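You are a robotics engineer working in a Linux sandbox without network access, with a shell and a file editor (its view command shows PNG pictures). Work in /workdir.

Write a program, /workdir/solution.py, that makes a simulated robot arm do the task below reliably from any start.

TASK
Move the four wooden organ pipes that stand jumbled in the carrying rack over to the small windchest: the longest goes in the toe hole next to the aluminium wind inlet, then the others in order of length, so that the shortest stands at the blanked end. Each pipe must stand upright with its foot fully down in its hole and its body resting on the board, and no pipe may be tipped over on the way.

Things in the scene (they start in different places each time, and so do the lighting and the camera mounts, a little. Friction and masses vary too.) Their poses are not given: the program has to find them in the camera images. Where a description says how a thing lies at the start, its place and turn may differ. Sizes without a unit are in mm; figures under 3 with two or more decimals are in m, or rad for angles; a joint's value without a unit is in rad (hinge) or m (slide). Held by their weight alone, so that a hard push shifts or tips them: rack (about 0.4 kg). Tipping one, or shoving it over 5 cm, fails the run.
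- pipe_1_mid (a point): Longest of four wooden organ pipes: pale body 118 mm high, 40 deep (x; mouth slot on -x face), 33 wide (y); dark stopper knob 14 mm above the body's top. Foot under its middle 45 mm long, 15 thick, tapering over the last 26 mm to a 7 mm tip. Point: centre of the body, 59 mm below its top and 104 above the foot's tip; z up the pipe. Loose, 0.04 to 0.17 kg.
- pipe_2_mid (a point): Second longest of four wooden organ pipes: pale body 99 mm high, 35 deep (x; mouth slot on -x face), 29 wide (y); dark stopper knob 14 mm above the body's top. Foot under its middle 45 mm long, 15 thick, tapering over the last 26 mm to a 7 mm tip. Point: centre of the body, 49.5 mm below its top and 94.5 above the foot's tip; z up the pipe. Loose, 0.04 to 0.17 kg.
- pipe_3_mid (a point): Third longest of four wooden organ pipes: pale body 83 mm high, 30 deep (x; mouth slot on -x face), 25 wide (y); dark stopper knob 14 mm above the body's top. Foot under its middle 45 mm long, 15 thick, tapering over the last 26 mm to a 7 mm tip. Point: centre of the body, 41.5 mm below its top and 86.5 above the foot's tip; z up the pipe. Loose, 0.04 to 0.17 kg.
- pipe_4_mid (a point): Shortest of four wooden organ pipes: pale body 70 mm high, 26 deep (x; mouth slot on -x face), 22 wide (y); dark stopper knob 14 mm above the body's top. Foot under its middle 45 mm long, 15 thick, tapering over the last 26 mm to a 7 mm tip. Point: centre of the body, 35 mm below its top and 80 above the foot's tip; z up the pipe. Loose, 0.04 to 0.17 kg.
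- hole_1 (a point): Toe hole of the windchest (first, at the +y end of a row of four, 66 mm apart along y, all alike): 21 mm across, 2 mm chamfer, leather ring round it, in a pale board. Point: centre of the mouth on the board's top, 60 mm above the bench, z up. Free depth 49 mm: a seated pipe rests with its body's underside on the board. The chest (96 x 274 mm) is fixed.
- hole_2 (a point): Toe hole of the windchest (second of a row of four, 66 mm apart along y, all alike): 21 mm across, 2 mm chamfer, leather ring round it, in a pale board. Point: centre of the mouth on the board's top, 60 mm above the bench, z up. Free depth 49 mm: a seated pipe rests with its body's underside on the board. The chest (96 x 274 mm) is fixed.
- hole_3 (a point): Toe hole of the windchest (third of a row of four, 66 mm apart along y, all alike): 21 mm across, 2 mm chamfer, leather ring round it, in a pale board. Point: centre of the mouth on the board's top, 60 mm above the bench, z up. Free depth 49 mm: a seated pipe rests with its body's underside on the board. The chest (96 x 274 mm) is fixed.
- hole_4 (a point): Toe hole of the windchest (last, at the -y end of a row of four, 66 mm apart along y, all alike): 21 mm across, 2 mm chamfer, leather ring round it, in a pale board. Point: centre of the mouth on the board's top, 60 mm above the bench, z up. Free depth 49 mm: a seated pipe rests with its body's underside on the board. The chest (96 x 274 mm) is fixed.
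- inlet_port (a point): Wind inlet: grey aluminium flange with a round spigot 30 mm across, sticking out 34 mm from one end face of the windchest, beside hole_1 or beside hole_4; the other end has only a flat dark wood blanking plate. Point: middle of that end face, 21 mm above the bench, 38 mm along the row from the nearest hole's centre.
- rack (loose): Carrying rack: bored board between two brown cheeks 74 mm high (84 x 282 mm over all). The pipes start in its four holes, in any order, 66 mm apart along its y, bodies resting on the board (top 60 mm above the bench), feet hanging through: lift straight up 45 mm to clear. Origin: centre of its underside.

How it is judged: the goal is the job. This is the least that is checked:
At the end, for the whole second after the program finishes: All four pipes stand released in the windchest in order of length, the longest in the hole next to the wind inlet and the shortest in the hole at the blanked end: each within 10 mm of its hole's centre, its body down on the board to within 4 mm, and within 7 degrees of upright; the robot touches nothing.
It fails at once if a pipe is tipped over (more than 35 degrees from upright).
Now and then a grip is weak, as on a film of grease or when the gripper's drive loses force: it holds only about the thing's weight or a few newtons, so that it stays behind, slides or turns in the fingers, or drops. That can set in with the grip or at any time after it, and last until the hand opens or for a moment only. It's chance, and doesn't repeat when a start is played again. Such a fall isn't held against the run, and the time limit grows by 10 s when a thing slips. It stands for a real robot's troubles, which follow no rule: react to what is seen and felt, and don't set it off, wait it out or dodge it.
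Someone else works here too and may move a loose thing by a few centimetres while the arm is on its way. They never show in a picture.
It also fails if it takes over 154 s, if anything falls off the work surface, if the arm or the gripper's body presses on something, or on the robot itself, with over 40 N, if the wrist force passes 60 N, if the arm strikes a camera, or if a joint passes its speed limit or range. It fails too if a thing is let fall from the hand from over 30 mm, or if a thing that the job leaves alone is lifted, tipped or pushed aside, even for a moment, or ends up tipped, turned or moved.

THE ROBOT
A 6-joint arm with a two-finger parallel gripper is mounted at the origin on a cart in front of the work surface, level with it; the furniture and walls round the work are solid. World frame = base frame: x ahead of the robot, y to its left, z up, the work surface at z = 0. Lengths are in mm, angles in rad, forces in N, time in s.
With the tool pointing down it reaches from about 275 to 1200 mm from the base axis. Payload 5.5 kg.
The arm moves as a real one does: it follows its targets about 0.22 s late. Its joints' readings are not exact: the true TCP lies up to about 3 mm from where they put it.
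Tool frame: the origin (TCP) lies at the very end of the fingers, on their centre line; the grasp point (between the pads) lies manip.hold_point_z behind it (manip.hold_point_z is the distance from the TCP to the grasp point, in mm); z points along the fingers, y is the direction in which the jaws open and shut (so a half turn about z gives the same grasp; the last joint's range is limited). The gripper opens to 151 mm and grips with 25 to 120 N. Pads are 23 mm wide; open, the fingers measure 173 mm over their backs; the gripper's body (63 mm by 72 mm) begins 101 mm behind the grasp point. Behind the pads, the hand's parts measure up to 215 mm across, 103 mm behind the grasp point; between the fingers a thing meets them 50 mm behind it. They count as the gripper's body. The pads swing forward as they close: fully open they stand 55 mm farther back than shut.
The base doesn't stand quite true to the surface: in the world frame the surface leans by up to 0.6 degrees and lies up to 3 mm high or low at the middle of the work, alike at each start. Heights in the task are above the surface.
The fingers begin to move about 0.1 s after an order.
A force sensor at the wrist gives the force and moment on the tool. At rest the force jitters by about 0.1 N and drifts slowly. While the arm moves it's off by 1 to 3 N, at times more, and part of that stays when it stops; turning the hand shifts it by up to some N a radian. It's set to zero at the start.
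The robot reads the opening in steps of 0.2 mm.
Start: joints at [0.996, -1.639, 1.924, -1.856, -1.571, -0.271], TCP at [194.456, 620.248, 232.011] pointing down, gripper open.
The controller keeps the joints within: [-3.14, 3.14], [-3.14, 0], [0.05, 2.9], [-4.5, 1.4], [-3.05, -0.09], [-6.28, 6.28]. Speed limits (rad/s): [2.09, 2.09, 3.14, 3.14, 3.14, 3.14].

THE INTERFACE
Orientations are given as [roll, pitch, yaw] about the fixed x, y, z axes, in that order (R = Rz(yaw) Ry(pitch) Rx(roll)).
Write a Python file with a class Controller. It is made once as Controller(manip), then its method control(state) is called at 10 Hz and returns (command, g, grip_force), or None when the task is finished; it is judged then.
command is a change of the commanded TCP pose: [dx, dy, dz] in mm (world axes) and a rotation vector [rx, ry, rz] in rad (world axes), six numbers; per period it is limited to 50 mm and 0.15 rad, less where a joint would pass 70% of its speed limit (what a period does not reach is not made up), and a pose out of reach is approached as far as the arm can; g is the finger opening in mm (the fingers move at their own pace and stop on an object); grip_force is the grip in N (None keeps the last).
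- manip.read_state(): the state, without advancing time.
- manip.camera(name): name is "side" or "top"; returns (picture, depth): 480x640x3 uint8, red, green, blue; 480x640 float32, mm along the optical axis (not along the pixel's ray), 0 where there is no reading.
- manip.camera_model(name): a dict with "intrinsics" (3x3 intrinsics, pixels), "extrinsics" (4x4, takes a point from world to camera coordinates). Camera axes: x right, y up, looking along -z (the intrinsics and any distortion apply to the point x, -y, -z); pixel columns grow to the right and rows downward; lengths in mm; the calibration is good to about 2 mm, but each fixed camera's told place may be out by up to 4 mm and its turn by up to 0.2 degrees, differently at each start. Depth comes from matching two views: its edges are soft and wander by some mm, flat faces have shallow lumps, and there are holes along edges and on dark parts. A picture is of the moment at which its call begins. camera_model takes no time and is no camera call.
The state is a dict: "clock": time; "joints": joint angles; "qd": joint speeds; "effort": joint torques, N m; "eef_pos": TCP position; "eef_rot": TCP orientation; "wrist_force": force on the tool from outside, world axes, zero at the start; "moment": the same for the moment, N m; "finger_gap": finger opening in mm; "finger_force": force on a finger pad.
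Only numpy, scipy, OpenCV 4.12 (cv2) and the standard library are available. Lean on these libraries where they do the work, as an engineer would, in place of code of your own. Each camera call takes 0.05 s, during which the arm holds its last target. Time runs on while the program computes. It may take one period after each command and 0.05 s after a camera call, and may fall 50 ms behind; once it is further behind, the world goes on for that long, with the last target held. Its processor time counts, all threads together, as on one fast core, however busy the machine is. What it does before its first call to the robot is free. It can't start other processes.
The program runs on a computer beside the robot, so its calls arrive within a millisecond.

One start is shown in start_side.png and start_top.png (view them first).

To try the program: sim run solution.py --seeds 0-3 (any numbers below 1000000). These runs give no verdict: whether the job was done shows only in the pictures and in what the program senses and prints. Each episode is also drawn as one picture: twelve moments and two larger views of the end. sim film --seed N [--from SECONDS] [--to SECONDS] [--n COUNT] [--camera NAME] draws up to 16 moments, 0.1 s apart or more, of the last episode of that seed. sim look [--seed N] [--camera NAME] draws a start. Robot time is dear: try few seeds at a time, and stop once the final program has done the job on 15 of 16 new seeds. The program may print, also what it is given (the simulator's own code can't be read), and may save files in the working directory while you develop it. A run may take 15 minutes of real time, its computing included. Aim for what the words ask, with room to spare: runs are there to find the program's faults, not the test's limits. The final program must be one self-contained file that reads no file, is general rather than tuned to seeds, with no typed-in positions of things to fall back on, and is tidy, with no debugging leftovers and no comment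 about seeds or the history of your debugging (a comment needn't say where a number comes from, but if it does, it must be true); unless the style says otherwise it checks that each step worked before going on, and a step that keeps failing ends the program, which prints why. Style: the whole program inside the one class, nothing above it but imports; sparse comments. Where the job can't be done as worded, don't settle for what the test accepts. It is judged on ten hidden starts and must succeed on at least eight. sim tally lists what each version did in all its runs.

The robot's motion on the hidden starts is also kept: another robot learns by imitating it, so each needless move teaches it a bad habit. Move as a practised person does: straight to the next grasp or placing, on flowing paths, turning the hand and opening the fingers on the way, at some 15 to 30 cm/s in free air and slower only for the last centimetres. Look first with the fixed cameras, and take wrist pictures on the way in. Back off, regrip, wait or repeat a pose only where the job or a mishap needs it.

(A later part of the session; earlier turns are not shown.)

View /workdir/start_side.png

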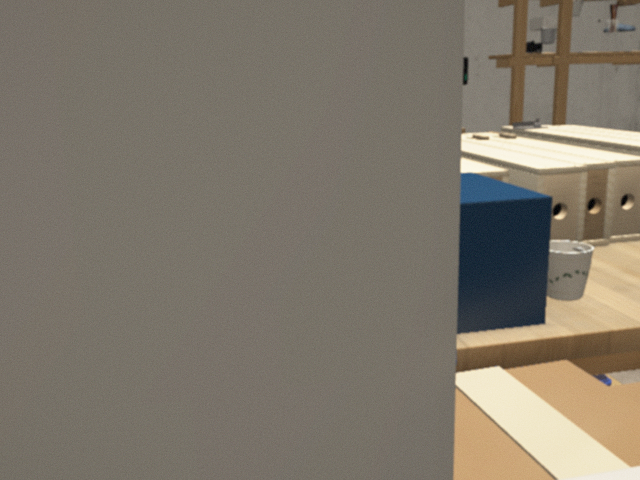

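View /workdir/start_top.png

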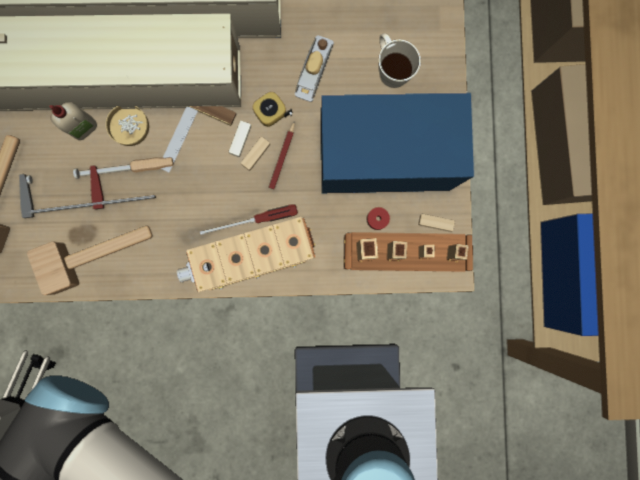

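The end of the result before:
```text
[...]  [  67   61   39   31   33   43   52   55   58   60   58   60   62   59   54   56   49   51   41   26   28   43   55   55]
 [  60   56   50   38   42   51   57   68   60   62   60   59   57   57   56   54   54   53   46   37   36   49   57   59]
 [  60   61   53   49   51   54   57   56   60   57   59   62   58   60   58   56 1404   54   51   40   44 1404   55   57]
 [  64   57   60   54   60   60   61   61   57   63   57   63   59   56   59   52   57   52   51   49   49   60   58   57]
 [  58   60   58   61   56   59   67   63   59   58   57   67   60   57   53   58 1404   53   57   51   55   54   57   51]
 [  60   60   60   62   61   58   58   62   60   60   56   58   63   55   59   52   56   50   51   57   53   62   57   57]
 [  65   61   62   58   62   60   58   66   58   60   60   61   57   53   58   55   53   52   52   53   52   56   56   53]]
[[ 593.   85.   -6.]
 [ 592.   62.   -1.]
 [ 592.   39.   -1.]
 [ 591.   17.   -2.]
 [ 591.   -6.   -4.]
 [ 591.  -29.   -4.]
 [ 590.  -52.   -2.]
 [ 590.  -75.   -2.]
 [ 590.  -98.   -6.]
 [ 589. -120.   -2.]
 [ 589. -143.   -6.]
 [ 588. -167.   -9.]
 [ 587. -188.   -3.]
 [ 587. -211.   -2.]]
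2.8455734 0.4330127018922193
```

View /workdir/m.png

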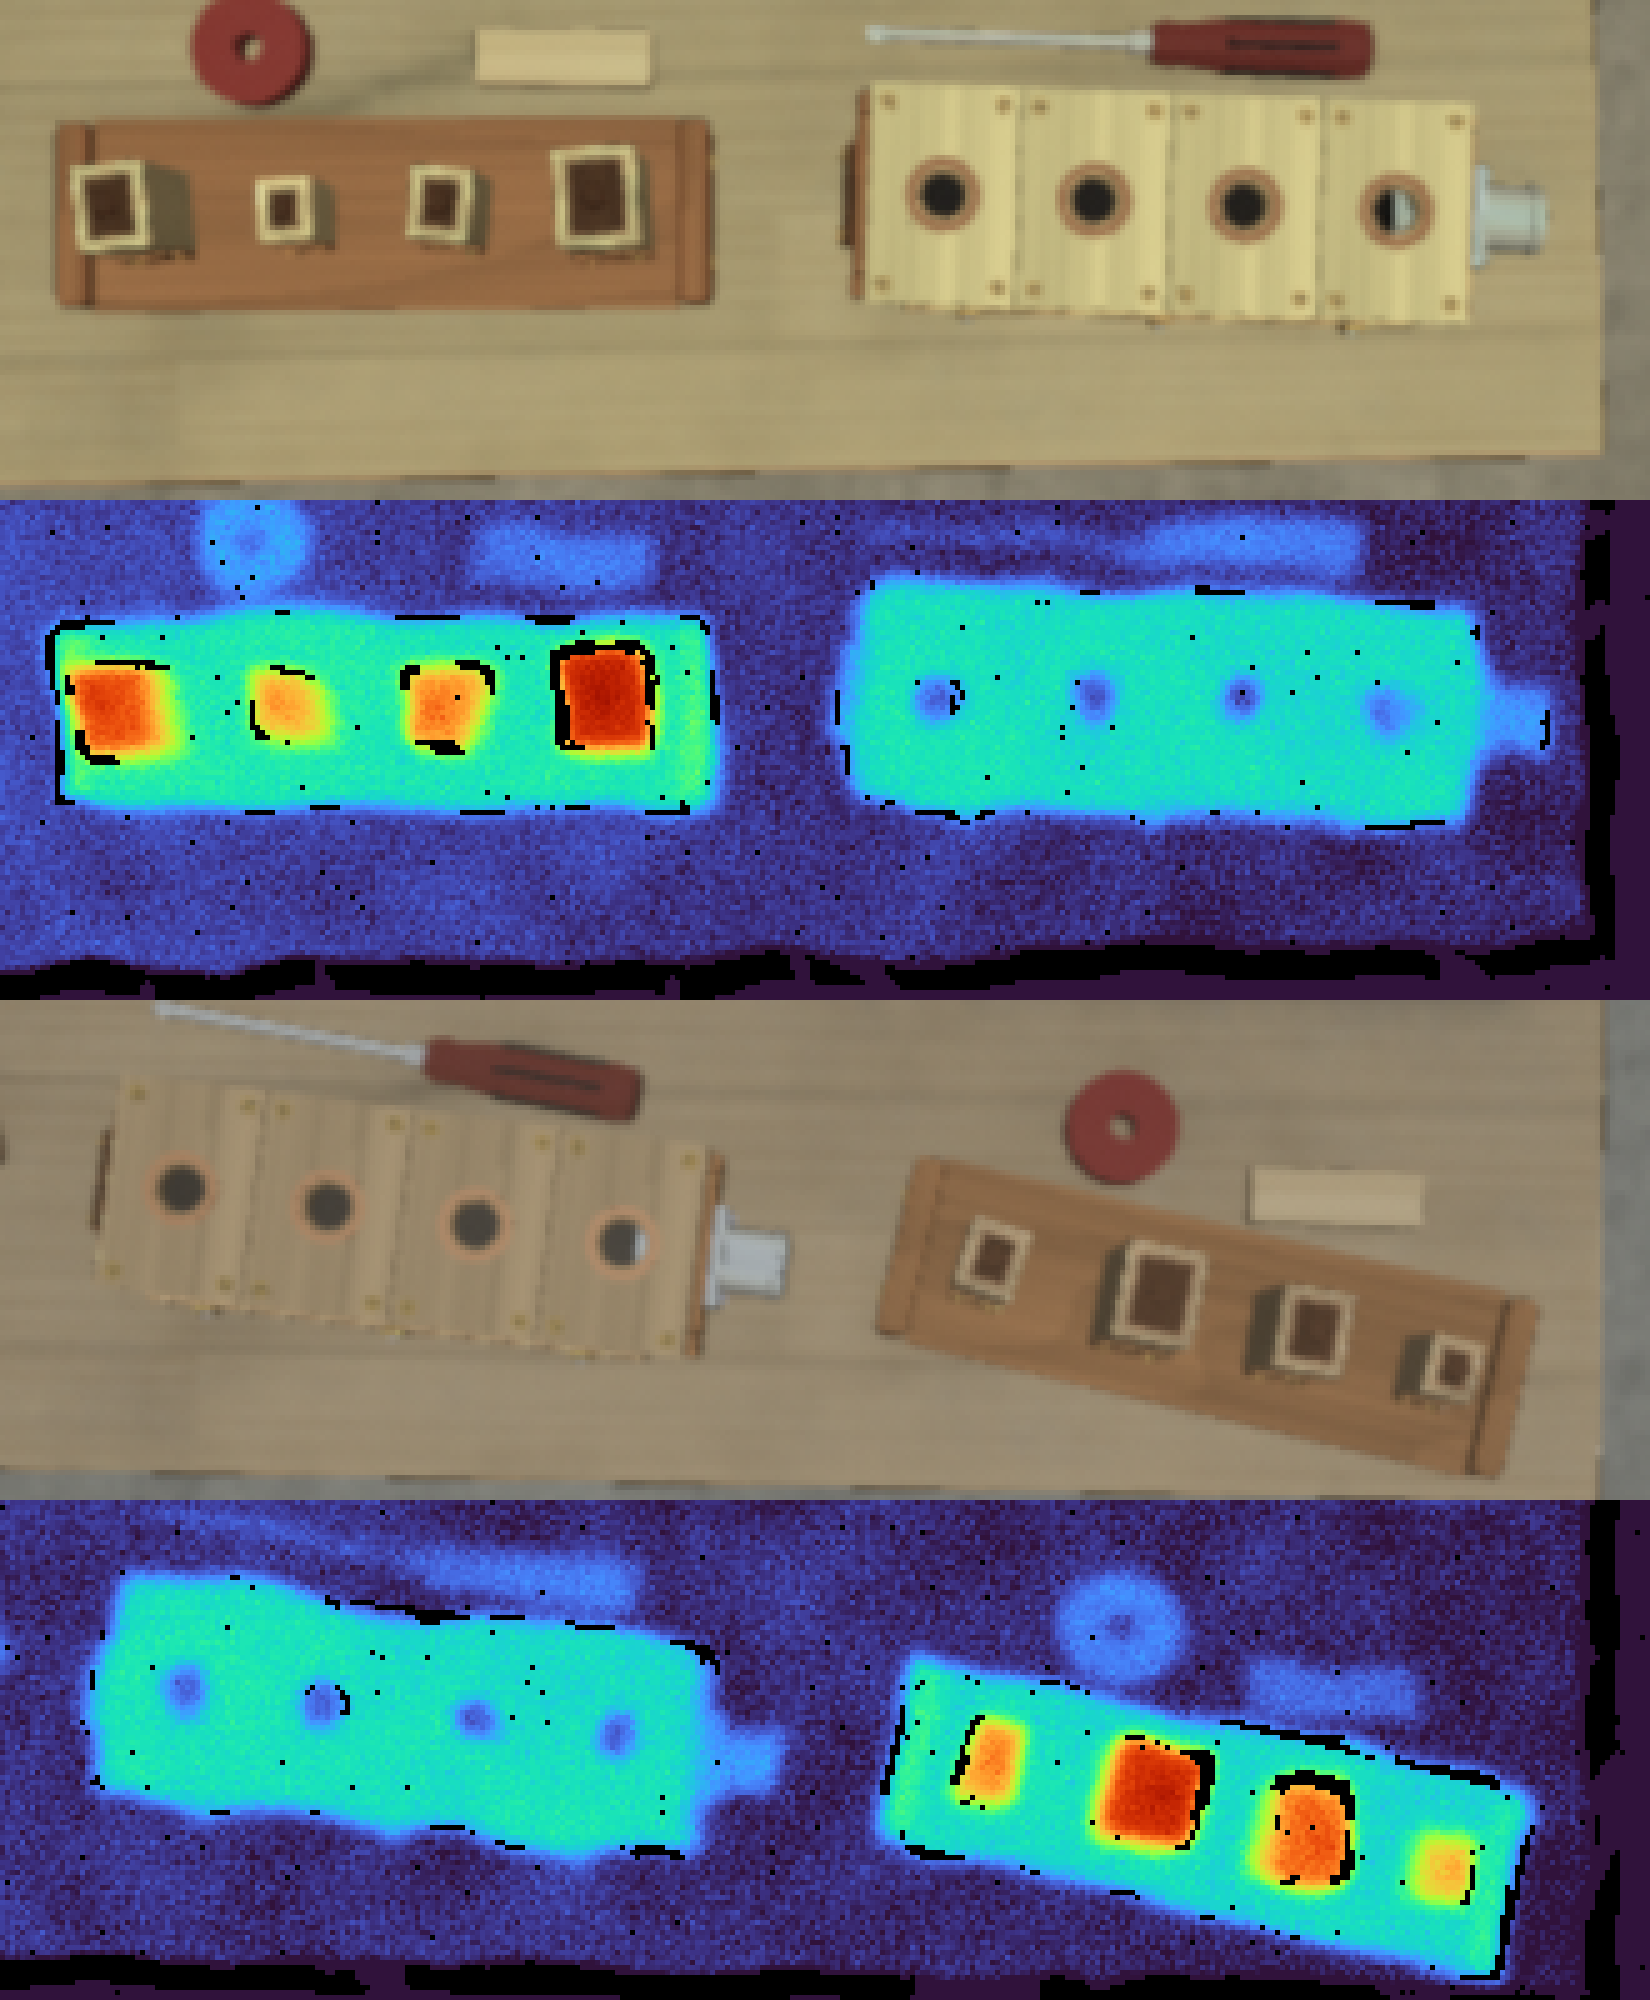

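```bash
cd /workdir; cat > v3.py <<'E'
import cv2,numpy as np,pickle
def cloud(dep,m):
    K=m['intrinsics'];T=np.linalg.inv(m['extrinsics'])
    v,u=np.mgrid[:480,:640]
    P=np.stack([(u-K[0,2])/K[0,0]*dep,-(v-K[1,2])/K[1,1]*dep,-dep],-1)
    return P@T[:3,:3].T+T[:3,3]
def ortho(im,m,x0,x1,y0,y1,z):
    X,Y=np.meshgrid(np.arange(x1,x0,-1.),np.arange(y1,y0,-1.),indexing='ij')
    P=np.stack([X,Y,X*0+z,X*0+1],-1)@m['extrinsics'].T;K=m['intrinsics']
    return cv2.remap(im,(K[0,2]+K[0,0]*P[...,0]/-P[...,2]).astype('f4'),(K[1,2]+K[1,1]*P[...,1]/P[...,2]).astype('f4'),cv2.INTER_CUBIC)
regs={'cart':(100,280,-170,170,0),'mallet':(380,560,550,850,20),'saw':(620,900,0,400,0),'box':(600,860,-240,110,150)}
ref={};out=[]
for i in range(12):
    d=pickle.load(open(f'data/s{i}.pkl','rb'));m=d['topm']
    P=cloud(np.mean([t[1] for t in d['top']],0),m); ok=(np.min([t[1] for t in d['top']],0)>0)&(abs(P[...,2])<14)&(P[...,0]>400)&(P[...,1]>-200)&(P[...,1]<600)
    Q=P[ok]
    for _ in range(4):
        A=np.c_[(Q[:,:2]-[500,100]),np.ones(len(Q))];c=np.linalg.lstsq(A,Q[:,2],rcond=None)[0];Q=Q[abs(A@c-Q[:,2])<4]
    s='%d plane %s '%(i,(c*[1000,1000,1]).round(1))
    for k,r in regs.items():
        o=cv2.cvtColor(ortho(d['top'][0][0],m,*r),cv2.COLOR_RGB2GRAY).astype('f4')
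        o=np.hypot(cv2.Sobel(o,-1,1,0),cv2.Sobel(o,-1,0,1))
        if i==0: ref[k]=o[20:-20,20:-20]
        R=cv2.matchTemplate(o,ref[k],cv2.TM_CCOEFF_NORMED);_,v,_,l=cv2.minMaxLoc(R)
        s+=' %s (%d,%d) %.2f'%(k,20-l[1],20-l[0],v)
    print(s, 'box',np.median(P[110:160,350:450,2]).round(),'cart',np.median(P[400:410,305:330,2]).round())
    if i<4: out.append(cv2.resize(d['top'][0][0][330:,:450,::-1],None,fx=3,fy=3,interpolation=cv2.INTER_CUBIC))
cv2.imwrite('m.png',np.vstack(out))
E
python3 v3.py
```

View /workdir/m.png

```text
0 plane [-0.7 12.9  0.1]  cart (0,0) 1.00 mallet (0,0) 1.00 saw (0,0) 1.00 box (0,0) 1.00 box 212.0 cart 0.0
1 plane [-0.6 10.5 -3.3]  cart (4,1) 0.89 mallet (7,-4) 0.59 saw (6,-5) 0.93 box (6,-4) 0.93 box 210.0 cart -3.0
2 plane [-1.   6.7 -6.5]  cart (1,-11) 0.91 mallet (2,-8) 0.59 saw (3,-8) 0.95 box (4,-8) 0.96 box 207.0 cart -6.0
3 plane [ 1.3 12.7 -3.8]  cart (5,-6) 0.68 mallet (6,-2) 0.59 saw (7,-3) 0.90 box (7,-4) 0.91 box 210.0 cart -6.0
4 plane [-2.6 10.5 -4. ]  cart (0,0) 0.92 mallet (1,-1) 0.87 saw (-1,-2) 0.95 box (-1,-1) 0.93 box 207.0 cart -7.0
5 plane [-0.7 10.3 -5.4]  cart (3,-4) 0.60 mallet (4,-5) 0.58 saw (3,-5) 0.91 box (2,-5) 0.88 box 208.0 cart -5.0
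6 plane [ 1.2  6.9 -2.6]  cart (2,-14) 0.67 mallet (1,-6) 0.59 saw (2,-4) 0.90 box (3,-5) 0.92 box 210.0 cart -4.0
7 plane [-2.5  9.3 -5. ]  cart (1,-5) 0.65 mallet (-2,3) 0.64 saw (3,-7) 0.88 box (2,-7) 0.84 box 208.0 cart -5.0
8 plane [ 2.   9.1 -0.8]  cart (2,-2) 0.91 mallet (-1,-7) 0.33 saw (1,-5) 0.94 box (2,-4) 0.94 box 212.0 cart -2.0
9 plane [ 1.   9.6 -5. ]  cart (6,-7) 0.57 mallet (7,-3) 0.59 saw (8,-4) 0.87 box (7,-5) 0.81 box 209.0 cart -4.0
10 plane [-0.7 12.7 -2. ]  cart (2,-3) 0.73 mallet (3,-1) 0.92 saw (3,-3) 0.96 box (3,-3) 0.95 box 209.0 cart -3.0
11 plane [-3.9  8.2 -5.2]  cart (-4,-5) 0.63 mallet (-3,-6) 0.59 saw (-3,-6) 0.90 box (-3,-5) 0.85 box 207.0 cart -5.0
```

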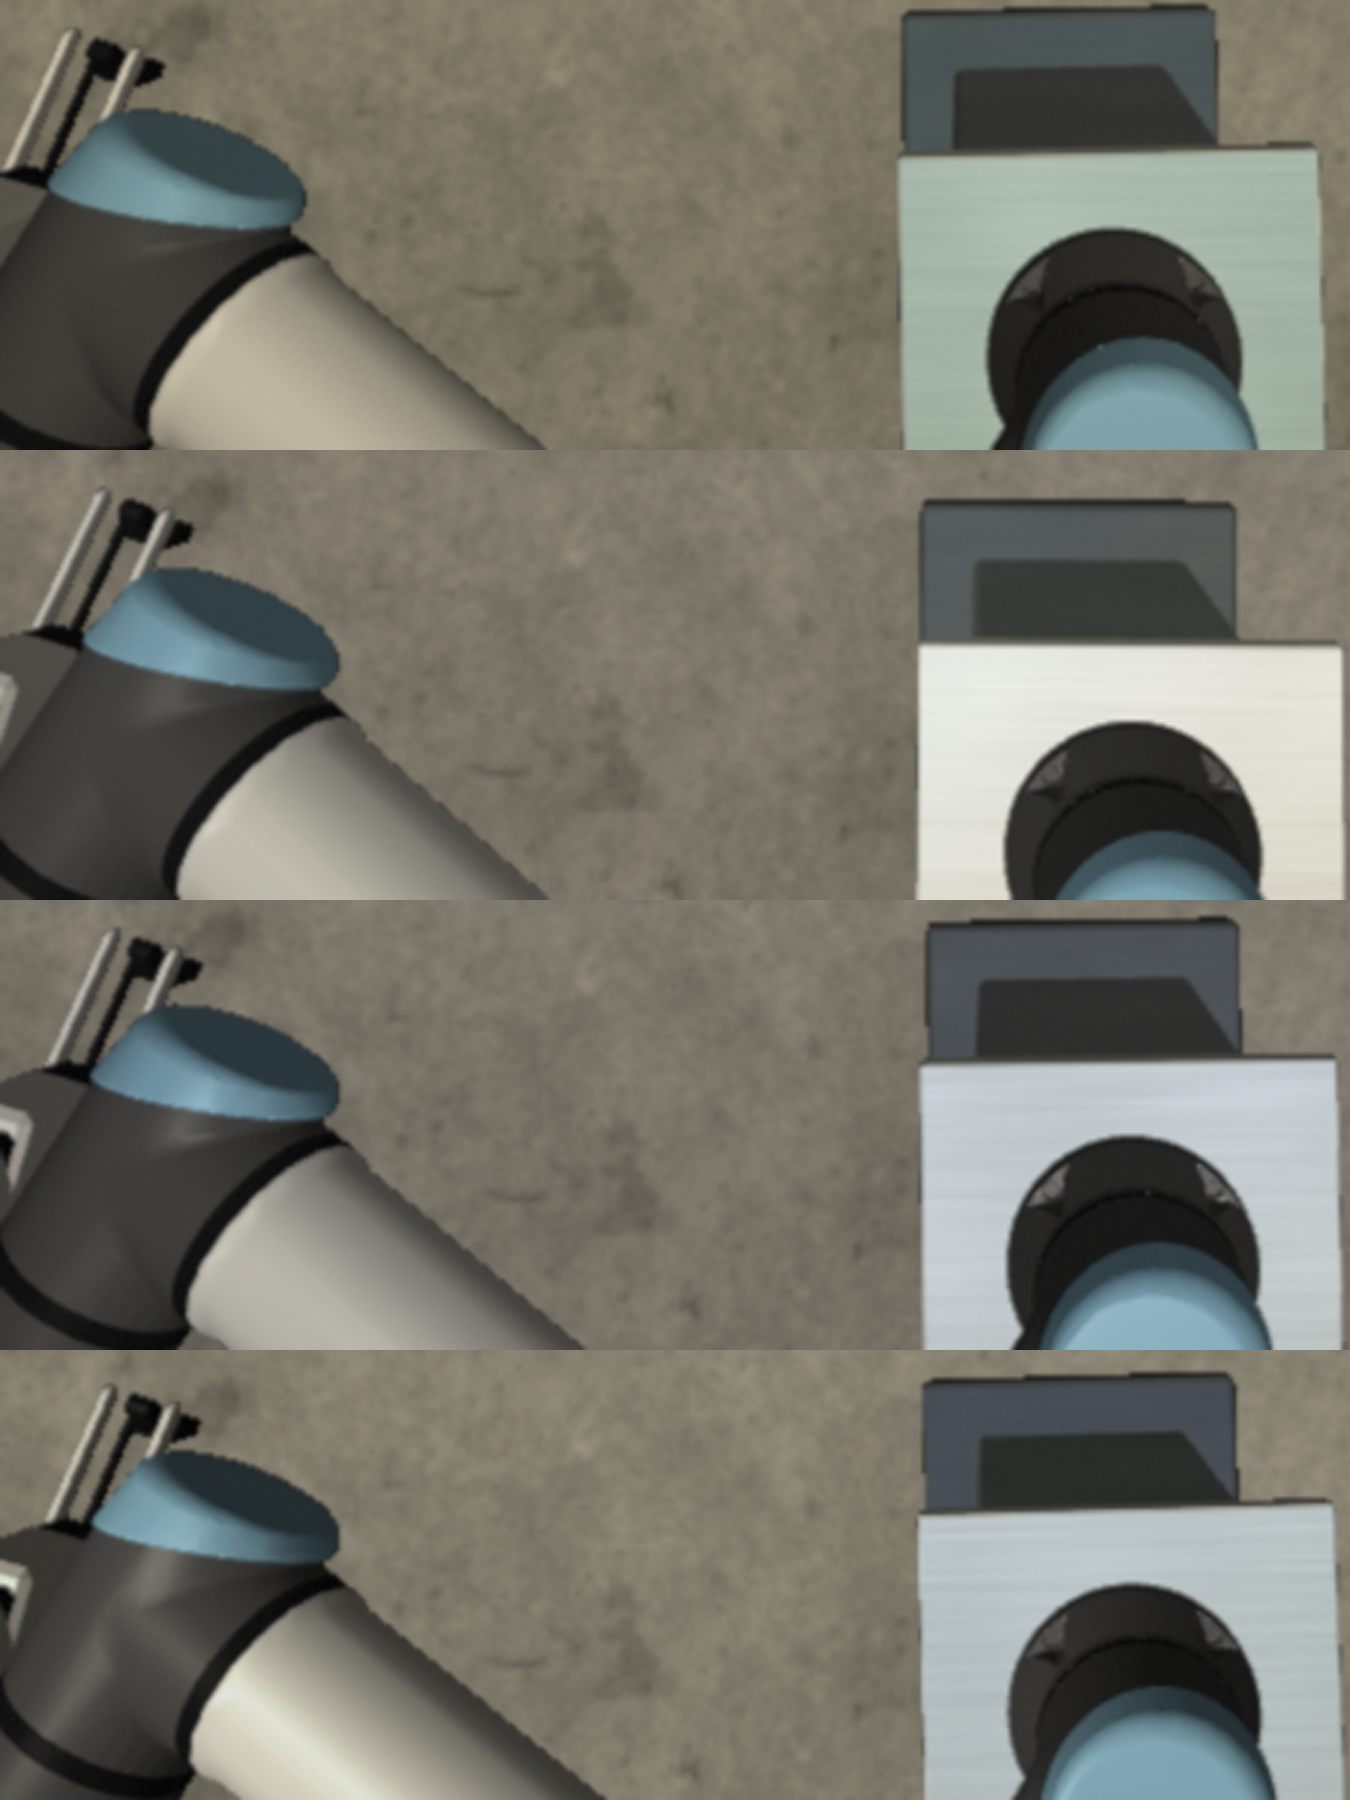

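```bash
cd /workdir; cat > per.py <<'E'
import cv2,numpy as np,pickle,time
from scipy import ndimage, optimize
class P:
    BOARD=60.;PITCH=66.
    PIPES=((118,40,33),(99,35,29),(83,30,25),(70,26,22))
    def __init__(s,m):
        s.K=m['intrinsics'];s.pose=np.linalg.inv(m['extrinsics'])
        v,u=np.mgrid[:480,:640];K=s.K
        s.rays=(np.stack([(u-K[0,2])/K[0,0],-(v-K[1,2])/K[1,1],-np.ones(u.shape)],-1)@s.pose[:3,:3].T).astype('f4')
        s.eye=s.pose[:3,3].copy(); s.plane=np.zeros(3)
    def bench(s,xy): return xy@s.plane[:2]+s.plane[2]
    def sample(s,im,xy,z,interp=cv2.INTER_LINEAR):
        c=(np.dstack([xy,np.broadcast_to(z,xy.shape[:2])])-s.eye)@s.pose[:3,:3];K=s.K
        return cv2.remap(im,(K[0,2]-K[0,0]*c[...,0]/c[...,2]).astype('f4'),(K[1,2]+K[1,1]*c[...,1]/c[...,2]).astype('f4'),interp,borderValue=np.nan)
    def foot(s,rgb):
        g=rgb.mean(2).astype('f4')
        a=np.radians(np.arange(-70,71,2.));r=np.arange(75,120,.25)
        d=np.c_[np.cos(a),np.sin(a)]
        p=s.sample(g,d[:,None]*r[None,:,None],0.)
        gr=ndimage.gaussian_filter1d(p,4,axis=1,order=1)
        ok=np.isfinite(gr).all(1)
        pts=(d*r[np.nan_to_num(gr).argmax(1)][:,None])[ok]
        f=optimize.least_squares(lambda q:np.linalg.norm(pts-q[:2],axis=1)-q[2],[0,0,95],loss='soft_l1',f_scale=.5)
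        f2=optimize.least_squares(lambda q:np.linalg.norm(pts-q[:2],axis=1)-95,[0,0],loss='soft_l1',f_scale=.5)
        return f.x,np.std(f.fun),ok.sum(),f2.x
for i in range(12):
    d=pickle.load(open(f'data/s{i}.pkl','rb'));p=P(d['topm'])
    x,sd,n,x2=p.foot(d['top'][0][0]);print(i,x.round(1),round(sd,2),n,x2.round(1))
E
python3 per.py
python3 - <<'E'
import cv2,numpy as np,pickle
exec(open('/workdir/per.py').read().split('for i in range(12)')[0])
ims=[]
for i in (1,3,4,8):
    d=pickle.load(open(f'/workdir/data/s{i}.pkl','rb'))
    ims.append(cv2.resize(d['top'][0][0][220:290,330:490,::-1] if i!=8 else d['top'][0][0][185:255,160:320,::-1],None,fx=8,fy=8,interpolation=cv2.INTER_CUBIC))
cv2.imwrite('/workdir/m.png',np.vstack(ims))
E
```

View /workdir/m.png

```text
0 [-2.2  5.2 94.6] 0.18 71 [-2.8  5.2]
1 [ 2.   1.7 94.6] 0.2 71 [1.6 1.7]
2 [-1.  -4.5 95. ] 0.22 71 [-1.  -4.5]
3 [ 2.8  1.4 94.8] 0.21 71 [2.5 1.4]
4 [-2.6  5.3 94.6] 0.18 71 [-3.   5.3]
5 [-0.3  1.8 95.1] 0.23 71 [-0.2  1.8]
6 [ 0.3 -2.  94.7] 0.21 71 [-0.1 -2. ]
7 [-1.8 -2.8 94.9] 0.26 71 [-1.9 -2.8]
8 [-0.7 -2.3 94.8] 0.18 71 [-0.9 -2.3]
9 [ 3.1  1.4 94.9] 0.22 71 [3.  1.4]
10 [ 0.5  2.7 94.8] 0.22 71 [0.3 2.7]
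11 [-5.9 -1.1 94.8] 0.18 71 [-6.2 -1.1]
```

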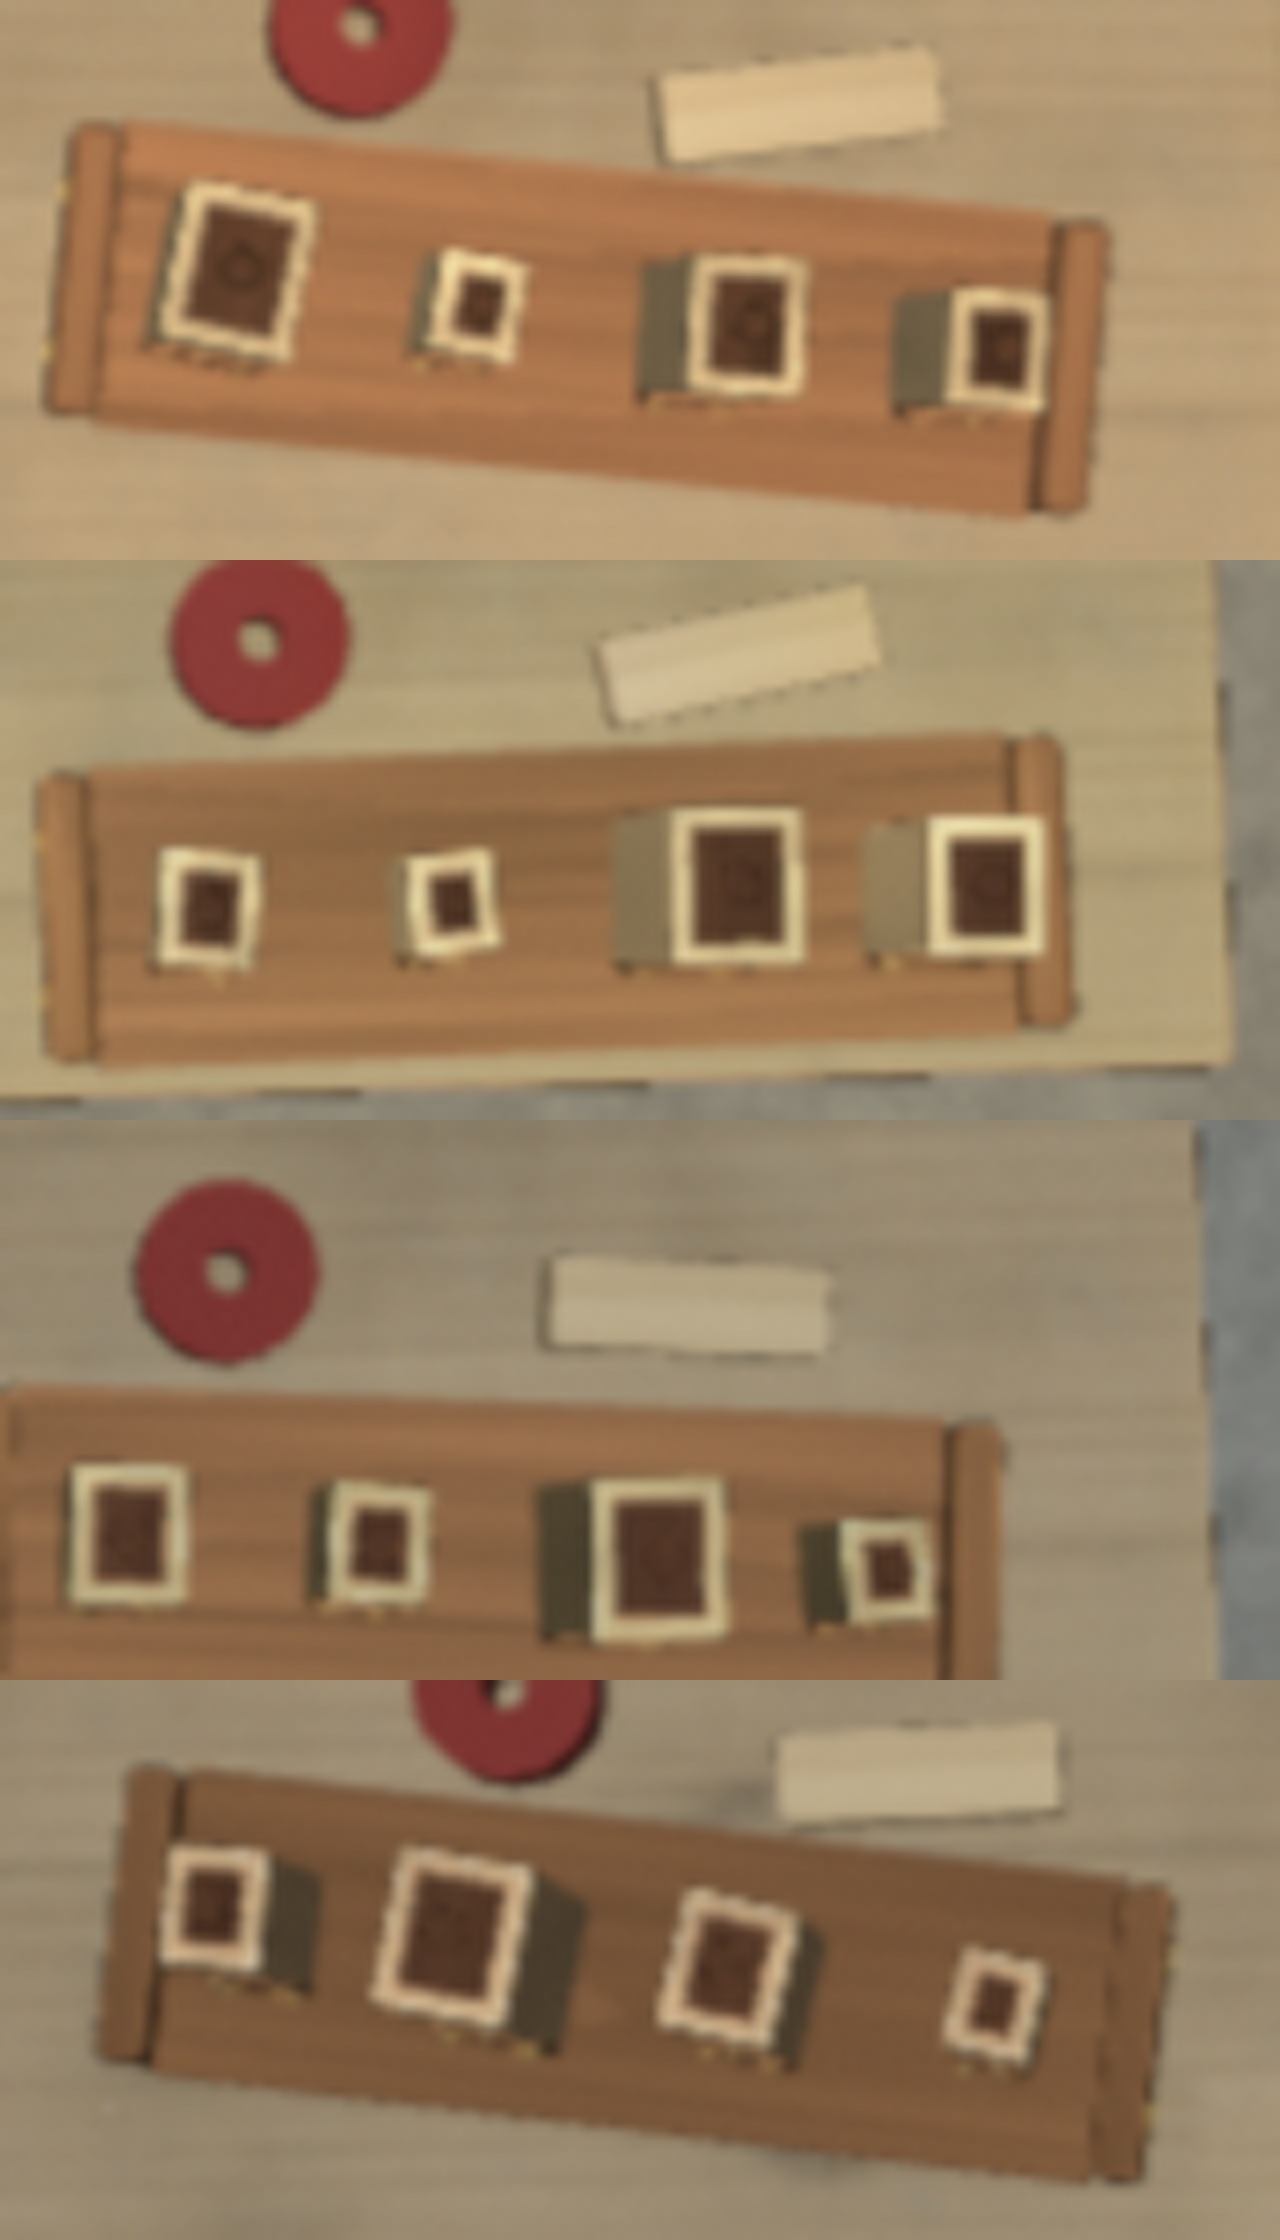

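```bash
cd /workdir; cat > solution.py <<'E'
import itertools

import cv2
import numpy as np
from scipy import ndimage, optimize
from scipy.spatial.transform import Rotation


class Controller:
    PIPES = ((118, 40, 33), (99, 35, 29), (83, 30, 25), (70, 26, 22))
    BOARD, PITCH, FOOT, KNOB, WALL = 60.0, 66.0, 45.0, 14.0, 5.0
    BITE = 24.0
    GRIP = 30.0
    FAST = 270.0

    class Failed(Exception):
        pass

    def __init__(self, manip):
        self.manip = manip
        model = manip.camera_model("top")
        self.K = K = model["intrinsics"]
        pose = np.linalg.inv(model["extrinsics"])
        self.axes, self.eye = pose[:3, :3], pose[:3, 3].copy()
        v, u = np.mgrid[:480, :640]
        rays = np.dstack([(u - K[0, 2]) / K[0, 0], (K[1, 2] - v) / K[1, 1], -np.ones(u.shape)])
        self.rays = (rays @ self.axes.T).astype(np.float32)
        self.plane = np.zeros(3)
        self.state = manip.read_state()
        self.sent = np.r_[self.state["eef_pos"], self.state["eef_rot"][2]]
        self.goal = self.sent.copy()
        self.gap = 151.0
        self.job = self.run()

    def control(self, state):
        self.state = state
        try:
            next(self.job)
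        except StopIteration:
            return None
        except self.Failed as why:
            print("Stopped:", why)
            return None
        step = self.goal - self.sent
        step *= min(1.0, 45.0 / max(np.linalg.norm(step[:3]), 1e-9), 0.14 / max(abs(step[3]), 1e-9))
        self.sent = self.sent + step
        return np.r_[step[:3], 0, 0, step[3]], self.gap, self.GRIP

    def bench(self, xy):
        return xy[..., :2] @ self.plane[:2] + self.plane[2]

    def look(self):
        rgb, depth = self.manip.camera("top")
        self.rgb = rgb.astype(np.float32)
        self.grey = cv2.cvtColor(self.rgb, cv2.COLOR_RGB2GRAY)
        self.cloud = self.rays * np.where(depth > 0, depth, np.nan)[..., None] + self.eye.astype(np.float32)
        self.height = (self.cloud[..., 2] - self.bench(self.cloud)).astype(np.float32)

    def sample(self, image, xy, z):
        c = (np.dstack([xy, np.broadcast_to(z, xy.shape[:2])]) - self.eye) @ self.axes
        u = self.K[0, 2] - self.K[0, 0] * c[..., 0] / c[..., 2]
        v = self.K[1, 2] + self.K[1, 1] * c[..., 1] / c[..., 2]
        return cv2.remap(image, u.astype(np.float32), v.astype(np.float32), cv2.INTER_LINEAR,
                         borderMode=cv2.BORDER_REPLICATE)

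    @staticmethod
    def turn(a):
        return np.array([[np.cos(a), -np.sin(a)], [np.sin(a), np.cos(a)]])

    @staticmethod
    def grid(hx, hy, step=1.0):
        return np.dstack(np.meshgrid(np.arange(-hx, hx + 0.1, step), np.arange(-hy, hy + 0.1, step)))

    def patch(self, image, pose, grid, level):
        xy = grid @ self.turn(pose[2]).T + pose[:2]
        return self.sample(image, xy, self.bench(xy) + level)

    def match(self, image, guess, level, template, reach):
        hy, hx = np.array(template.shape) // 2
        view = self.patch(image, guess, self.grid(hx + reach, hy + reach), level)
        at = cv2.minMaxLoc(cv2.matchTemplate(view, template, cv2.TM_CCOEFF_NORMED))[3]
        warp = np.float32([[1, 0, at[0]], [0, 1, at[1]]])
        try:
            score, warp = cv2.findTransformECC(template, view, warp, cv2.MOTION_EUCLIDEAN, (3, 30, 1e-4), None, 3)
        except cv2.error:
            return 0.0, guess
        shift = warp @ [hx, hy, 1] - [hx + reach, hy + reach]
        return score, np.r_[guess[:2] + self.turn(guess[2]) @ shift, guess[2] + np.arctan2(warp[1, 0], warp[0, 0])]

    def calibrate(self):
        a, r = np.radians(np.arange(-70, 71, 2)), np.arange(75, 120, 0.25)
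        spokes = np.c_[np.cos(a), np.sin(a)]
        rise = ndimage.gaussian_filter1d(self.sample(self.grey, spokes[:, None] * r[:, None], 0.0), 4, order=1)
        rim = spokes * r[rise.argmax(1), None]
        fit = optimize.least_squares(lambda c: np.linalg.norm(rim - c[:2], axis=1) - c[2], [0, 0, 95],
                                     loss="soft_l1", f_scale=0.5)
        shift = np.zeros(3)
        if np.median(abs(fit.fun)) < 1 and np.hypot(*fit.x[:2]) < 15:
            shift[:2] = fit.x[:2]
        near = self.cloud[np.hypot(self.cloud[..., 0], self.cloud[..., 1]) < 135]
        plate = near[(abs(near[:, 2]) < 20) & (np.hypot(near[:, 0], near[:, 1]) > 105) & (near[:, 0] > 0), 2]
        if len(plate) > 100:
            shift[2] = np.median(plate)
        self.eye -= shift
        self.cloud -= shift.astype(np.float32)
        points = self.cloud[::3, ::3].reshape(-1, 3)
        points = points[points[:, 0] > 300]
        for band in (15, 8, 5, 5):
            flat = points[abs(points[:, 2] - self.bench(points)) < band]
            self.plane = np.linalg.lstsq(np.c_[flat[:, :2], np.ones(len(flat))], flat[:, 2], rcond=None)[0]
        self.height = (self.cloud[..., 2] - self.bench(self.cloud)).astype(np.float32)
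        print('cal', shift.round(1), self.plane.round(4), self.bench(np.array([500,100])))

    def boards(self):
        raised = ((self.height > 45) & (self.height < 200)) | np.isnan(self.height)
        raised &= ndimage.uniform_filter(np.isnan(self.height).astype(np.float32), 9) < 0.7
        raised = ndimage.binary_fill_holes(cv2.morphologyEx(raised.astype(np.uint8), cv2.MORPH_OPEN, np.ones((5, 5))))
        labels, _ = ndimage.label(raised)
        for n, box in enumerate(ndimage.find_objects(labels), 1):
            part = labels[box] == n
            heights = self.height[box][part]
            level = abs(heights - self.BOARD) < 18
            if level.sum() < 1500:
                continue
            xy = self.cloud[box][part][level, :2]
            centre, size, angle = cv2.minAreaRect(xy)
            if 75 < min(size) < 125 and 255 < max(size) < 320:
                yaw = np.radians(angle + (90 if size[0] > size[1] else 0))
                yield np.r_[centre, (yaw + np.pi / 2) % np.pi - np.pi / 2], (heights > 100).sum() > 50

    def row(self, pose):
        return pose[:2] + np.outer(np.arange(4) - 1.5, self.turn(pose[2])[:, 1]) * self.PITCH

    def find_holes(self, guess):
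        g = self.grid(20, 119)
        r = np.hypot(g[..., 0], g[..., 1] % self.PITCH - self.PITCH / 2)
        template = cv2.GaussianBlur((r > 11).astype(np.float32), (0, 0), 1.5)
        score, pose = self.match(self.rgb[..., 0] - self.rgb[..., 2], guess, self.BOARD, template, 14)
        ends = [np.nanmean(self.patch(self.height, np.r_[pose[:2] + self.turn(pose[2]) @ [0, y], pose[2]],
                                      self.grid(8, 8), 34)) for y in (-157, 157)]
        print('chest', round(score, 2), pose.round(3), (pose - guess).round(3), np.round(ends))
        if score < 0.6 or not abs(ends[0] - ends[1]) > 10:
            raise self.Failed("the toe holes or the wind inlet cannot be made out")
        return self.row(pose)[::1 if ends[0] > ends[1] else -1], pose[2]

    def find_pipe(self, k, guess, reach):
        tall, deep, wide = self.PIPES[k]
        g = abs(self.grid(deep // 2 + 3, wide // 2 + 3))
        inside = np.minimum(deep / 2 - g[..., 0], wide / 2 - g[..., 1])
        template = 0.4 + 0.6 * np.clip(inside + 0.5, 0, 1) - np.clip(inside - self.WALL + 0.5, 0, 1)
        template = cv2.GaussianBlur(template.astype(np.float32), (0, 0), 1.2)
        return self.match(self.grey, guess, self.BOARD + tall, template, reach)

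    def survey(self):
        self.look()
        self.calibrate()
        found = list(self.boards())
        racks, chests = [p for p, full in found if full], [p for p, full in found if not full]
        if len(racks) != 1 or len(chests) != 1:
            raise self.Failed("the rack or the windchest was not found")
        self.holes, self.chest_yaw = self.find_holes(chests[0])
        self.rack = racks[0]
        fits = [[self.find_pipe(k, np.r_[xy, self.rack[2]], 12) for xy in self.row(self.rack)] for k in range(4)]
        scores = np.array([[s for s, _ in line] for line in fits])
        slots = optimize.linear_sum_assignment(-scores)[1]
        self.pipes = [fits[k][s][1] for k, s in enumerate(slots)]
        print(scores.round(2), slots, self.rack.round(3))
        print(np.round([np.r_[(p[:2] - self.row(self.rack)[s]) @ self.turn(self.rack[2]), np.degrees(p[2] - self.rack[2])] for p, s in zip(self.pipes, slots)], 1))

    def grip_pose(self, k, pose):
        z = self.bench(pose) + self.BOARD + self.PIPES[k][0] - self.BITE - self.manip.hold_point_z - 3
        return np.r_[pose[:2], z, pose[2] + np.pi / 2]

    def arch(self, start, end, rise, fall, hang, pipes):
        span = np.linalg.norm(end[:2] - start[:2])
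        along = (end[:2] - start[:2]) / max(span, 1e-6)
        points = [(0, start[2] + rise), (span, end[2] + fall)]
        for k, p in pipes:
            s = (p[:2] - start[:2]) @ along
            if np.linalg.norm(start[:2] + along * np.clip(s, 0, span) - p[:2]) < 55:
                z = self.bench(p) + self.BOARD + self.PIPES[k][0] + self.KNOB + hang + 22
                points += [(np.clip(s + d, 0, span), z) for d in (-50, 50)]
        hull = []
        for s, z in sorted(points, key=lambda p: (p[0], p[1] if p[0] < span else -p[1])):
            while len(hull) > 1 and ((hull[-1][0] - hull[-2][0]) * (z - hull[-2][1])
                                     > (hull[-1][1] - hull[-2][1]) * (s - hull[-2][0])):
                hull.pop()
            hull.append((s, z))
        return [np.r_[start[:2] + along * s, z, start[3] + (end[3] - start[3]) * s / max(span, 1e-6)] for s, z in hull]

    def follow(self, legs):
        points = np.array([self.goal] + [p for p, _ in legs])
        steps = np.diff(points, axis=0)
        lengths = np.maximum(np.linalg.norm(steps[:, :3], axis=1) / [v for _, v in legs], abs(steps[:, 3]) / 0.9)
        times = np.r_[0, np.cumsum(lengths + 1e-6)]
        began = self.state["clock"]
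        while True:
            t = self.state["clock"] - began + 0.1
            window = np.linspace(t - 0.35, t, 15)
            self.goal = np.array([np.interp(window, times, c).mean() for c in points.T])
            yield
            if window[0] >= times[-1] - 0.03:
                return

    def run(self):
        self.survey()
        up = np.array([0, 0, 1.0, 0])
        for k in range(4):
            at = self.grip_pose(k, self.pipes[k])
            self.gap = self.PIPES[k][1] + 36
            self.tag = 'go'
            legs = [(p, self.FAST) for p in self.arch(self.goal, at, 70 if k else 0, 85, 0, enumerate(self.pipes))]
            for _ in self.follow(legs + [(at + 30 * up, 200), (at, 80)]):
                self.look()
                yield
            self.tag = 'close'
            yield
            self.gap = 0
            for _ in range(10):
                yield
            self.tag = 'carry'
            to = self.grip_pose(k, np.r_[self.holes[k], self.chest_yaw])
            others = [(j, p) for j, p in enumerate(self.pipes) if j != k]
            hang = at[2] - self.bench(at) - self.BOARD + self.FOOT
            legs = [(p, self.FAST) for p in self.arch(at, to, 90, 90, hang, others)]
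            yield from self.follow([(at + 45 * up, 150)] + legs + [(to + 58 * up, 200), (to + 8 * up, 50)])
            self.tag = 'seat'
            yield
            f0 = self.state["wrist_force"][2]
            while self.state["wrist_force"][2] - f0 < 5 and self.goal[2] > to[2] - 8:
                self.goal = self.goal - 0.7 * up
                yield
            print('seat', k, (self.state['eef_pos'] - to[:3]).round(1), self.state['wrist_force'].round(1))
            self.tag = 'open'
            for _ in range(4):
                yield
            self.gap = self.PIPES[k][1] + 36
            for _ in range(7):
                yield
            self.pipes[k] = np.r_[self.holes[k], self.chest_yaw]
        yield from self.follow([(self.goal + 80 * up, 200)])
E
cat > per.py <<'E'
import pickle,numpy as np,time,solution,glob
class M:
    hold_point_z=18.
    def __init__(s,d): s.d=d
    def camera_model(s,n): return s.d[n+'m']
    def camera(s,n): return s.d[n][0]
    def read_state(s): return dict(eef_pos=np.array([194.456,620.248,232.011]),eef_rot=np.array([np.pi,0,1.267]),clock=0,finger_gap=151.)
if __name__=='__main__':
  for i in range(12):
    c=solution.Controller(M(pickle.load(open(f'data/s{i}.pkl','rb'))));t=time.time();c.survey();print(i,time.time()-t)
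E
python3 per.py
```

```text
cal [-2.3  5.1 -0.4] [-5.1000e-03  4.8000e-03  5.5921e+00] 3.5364011107568127
chest 0.93 [ 4.86755e+02 -5.54080e+01 -5.50000e-02] [ 0.107 -0.369 -0.011] [29. -4.]
[[0.97 0.33 0.   0.53]
 [0.72 0.5  0.29 0.98]
 [0.48 0.96 0.63 0.67]
 [0.   0.76 0.97 0.38]] [0 3 1 2] [ 4.90819e+02  2.86411e+02 -2.00000e-02]
[[ 0.2 -3.3  3.2]
 [-2.8 -4.7  6.8]
 [-1.  -3.1 -5.8]
 [-2.8 -3.3  3.3]]
0 0.06389832496643066
cal [ 2.   1.7 -4.6] [-1.7000e-03  7.7000e-03  1.8909e+00] 1.7985257909244787
chest 0.98 [4.86839e+02 3.01831e+02 1.35000e-01] [-0.241 -1.828  0.005] [ 1. 34.]
[[0.38 0.6  0.   0.98]
 [0.51 0.98 0.26 0.7 ]
 [0.96 0.64 0.62 0.45]
 [0.74 0.36 0.96 0.  ]] [3 1 0 2] [ 4.5409e+02 -4.9604e+01 -9.4000e-02]
[[ 0.  -2.  -6.3]
 [-0.8  0.2  2.7]
 [-0.1 -0.5  1.1]
 [-1.6 -0.6 -4.5]]
1 0.053956031799316406
cal [-1.  -4.5 -6.9] [-2.700e-03  2.400e-03  2.772e+00] 1.6666890734839317
chest 0.99 [ 4.77784e+02 -7.28130e+01 -2.03000e-01] [-1.451 -1.22   0.009] [-3. 32.]
[[0.47 0.92 0.26 0.42]
 [0.95 0.74 0.39 0.55]
 [0.71 0.51 0.93 0.46]
 [0.39 0.44 0.79 0.9 ]] [1 0 2 3] [4.63908e+02 2.70287e+02 2.86000e-01]
[[-0.1 -1.1 -7.8]
 [-0.7 -1.8  5.2]
 [ 1.9 -1.1 -7.5]
 [ 1.6  0.3  1.2]]
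2 0.05306100845336914
cal [ 2.8  1.4 -5.6] [-2.2000e-03  3.9000e-03  5.2289e+00] 4.5421732269700374
chest 0.95 [ 5.42069e+02  2.65484e+02 -2.68000e-01] [-0.673 -0.959  0.   ] [33. -0.]
[[0.64 0.99 0.   0.3 ]
 [0.98 0.7  0.   0.56]
 [0.59 0.43 0.62 0.97]
 [0.49 0.   0.97 0.74]] [1 0 3 2] [ 4.24227e+02 -5.99380e+01 -1.00000e-03]
[[ 1.4  1.4 -0.9]
 [-0.3  1.  -1.5]
 [-0.4  1.6 -5.1]
 [-0.6  3.4  5.4]]
3 0.05684638023376465
cal [-2.6  5.3 -5.3] [-7.7000e-03  3.3000e-03  7.6806e+00] 4.15363068717905
chest 0.82 [ 4.81229e+02  3.01223e+02 -1.98000e-01] [-1.068 -3.513  0.024] [28.  1.]
[[0.47 0.95 0.27 0.47]
 [0.44 0.76 0.41 0.96]
 [0.47 0.48 0.95 0.72]
 [0.91 0.   0.81 0.4 ]] [1 3 2 0] [ 4.31377e+02 -4.39430e+01 -5.80000e-02]
[[-1.2 -0.5  2.2]
 [ 1.3 -2.1  0.7]
 [ 0.4 -0.2 -0.9]
 [-2.6  0.4  5.6]]
4 0.05553245544433594
cal [-0.2  1.8 -6.6] [-6.8000e-03  1.6000e-03  7.9222e+00] 4.688064672989018
chest 0.69 [ 4.68142e+02 -9.14520e+01 -2.75000e-01] [ 1.534 -0.09  -0.006] [-10.  30.]
[[0.29 0.46 0.97 0.28]
 [0.23 0.95 0.76 0.45]
 [0.46 0.76 0.48 0.95]
 [0.92 0.39 0.42 0.78]] [2 1 3 0] [ 4.81417e+02  2.97840e+02 -2.73000e-01]
[[-1.4 -5.5  1.4]
 [ 0.9 -7.1  2.6]
 [-1.5 -5.4  6.7]
 [-0.9 -5.5  1.2]]
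5 0.052186012268066406
cal [ 0.2 -2.  -4.3] [-1.1000e-03  3.2000e-03  3.2215e+00] 2.996508432367214
chest 0.84 [ 4.87443e+02  2.88294e+02 -9.90000e-02] [-4.67e-01 -3.07e+00  3.00e-03] [31.  3.]
[[0.48 0.52 0.94 0.43]
 [0.5  0.95 0.76 0.54]
 [0.53 0.71 0.49 0.95]
 [0.91 0.42 0.   0.76]] [2 1 3 0] [ 4.5343e+02 -6.8876e+01 -1.9500e-01]
[[-2.7 -2.   1.4]
 [-2.7 -1.9  2.7]
 [-1.4  0.4 -5.8]
 [-4.1 -0.  -1.9]]
6 0.04967021942138672
cal [-1.8 -2.8 -5.3] [-8.8000e-03 -9.0000e-04  8.5468e+00] 4.050687916279791
chest 0.61 [ 4.75913e+02  2.59635e+02 -7.60000e-02] [ 5.710e-01 -4.826e+00  2.000e-03] [-6. 34.]
[[0.92 0.   0.   0.42]
 [0.72 0.42 0.   0.94]
 [0.47 0.94 0.5  0.75]
 [0.   0.79 0.92 0.42]] [0 3 1 2] [ 4.72004e+02 -8.57220e+01 -2.70000e-02]
[[-3.7  1.8  5. ]
 [-1.5  1.6 -6.4]
 [-3.8  1.4  0.5]
 [-3.4  1.  -7.3]]
7 0.05054926872253418
cal [-0.7 -2.3 -2.5] [-3.2000e-03 -7.0000e-04  6.9639e+00] 5.308069492974146
chest 0.9 [ 4.56217e+02 -7.96930e+01  1.96000e-01] [-0.733  0.385 -0.001] [-8. 29.]
[[0.   0.35 0.95 0.5 ]
 [0.   0.93 0.77 0.31]
 [0.39 0.76 0.49 0.93]
 [0.91 0.42 0.   0.82]] [2 1 3 0] [ 5.15085e+02  2.70070e+02 -1.40000e-01]
[[-2.  -3.8 -3.8]
 [-0.3 -3.8 -6.1]
 [-0.6 -3.6  2.2]
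 [ 0.1 -3.4 -6.9]]
8 0.05250430107116699
cal [ 3.1  1.4 -6.9] [-5.0000e-04  6.3000e-03  2.4019e+00] 2.7576021578582237
chest 0.81 [ 4.70961e+02 -1.07488e+02  2.50000e-01] [-0.553  1.31   0.007] [27. -4.]
[[0.   0.95 0.48 0.54]
 [0.42 0.74 0.96 0.59]
 [0.95 0.49 0.71 0.48]
 [0.82 0.   0.42 0.91]] [1 2 0 3] [4.86809e+02 2.92228e+02 1.89000e-01]
[[-0.  -3.3 -3. ]
 [-1.  -2.   5.6]
 [-1.9 -4.4  6.4]
 [-1.6 -3.5  0.1]]
9 0.052683115005493164
cal [ 0.5  2.7 -3.8] [-7.3000e-03  1.1000e-03  9.9147e+00] 6.369514061942764
chest 0.97 [4.83864e+02 2.59277e+02 2.02000e-01] [-0.969 -0.98  -0.007] [24. -1.]
[[0.51 0.31 0.37 0.96]
 [0.95 0.5  0.   0.75]
 [0.71 0.94 0.62 0.47]
 [0.42 0.78 0.93 0.  ]] [3 0 1 2] [ 4.72181e+02 -9.63000e+01  7.40000e-02]
[[-0.2 -1.2 -4.5]
 [-0.8  0.8  0.8]
 [-1.8  0.5 -1.4]
 [-0.1  0.2  6.2]]
10 0.05526447296142578
cal [-5.9 -1.1 -6.1] [-0.0051  0.0052  3.7682] 1.7140174105147907
chest 0.97 [ 4.99666e+02  2.80260e+02 -2.22000e-01] [-0.106 -1.28   0.029] [34. -2.]
[[0.97 0.34 0.   0.59]
 [0.64 0.51 0.   0.97]
 [0.42 0.97 0.6  0.64]
 [0.   0.71 0.97 0.34]] [0 3 1 2] [ 4.59406e+02 -6.22920e+01 -1.18000e-01]
[[-0.7 -0.5  7.8]
 [-2.2  0.8 -1.7]
 [-0.1 -0.9  6.9]
 [-2.4  0.3 -5. ]]
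11 0.060324668884277344
```

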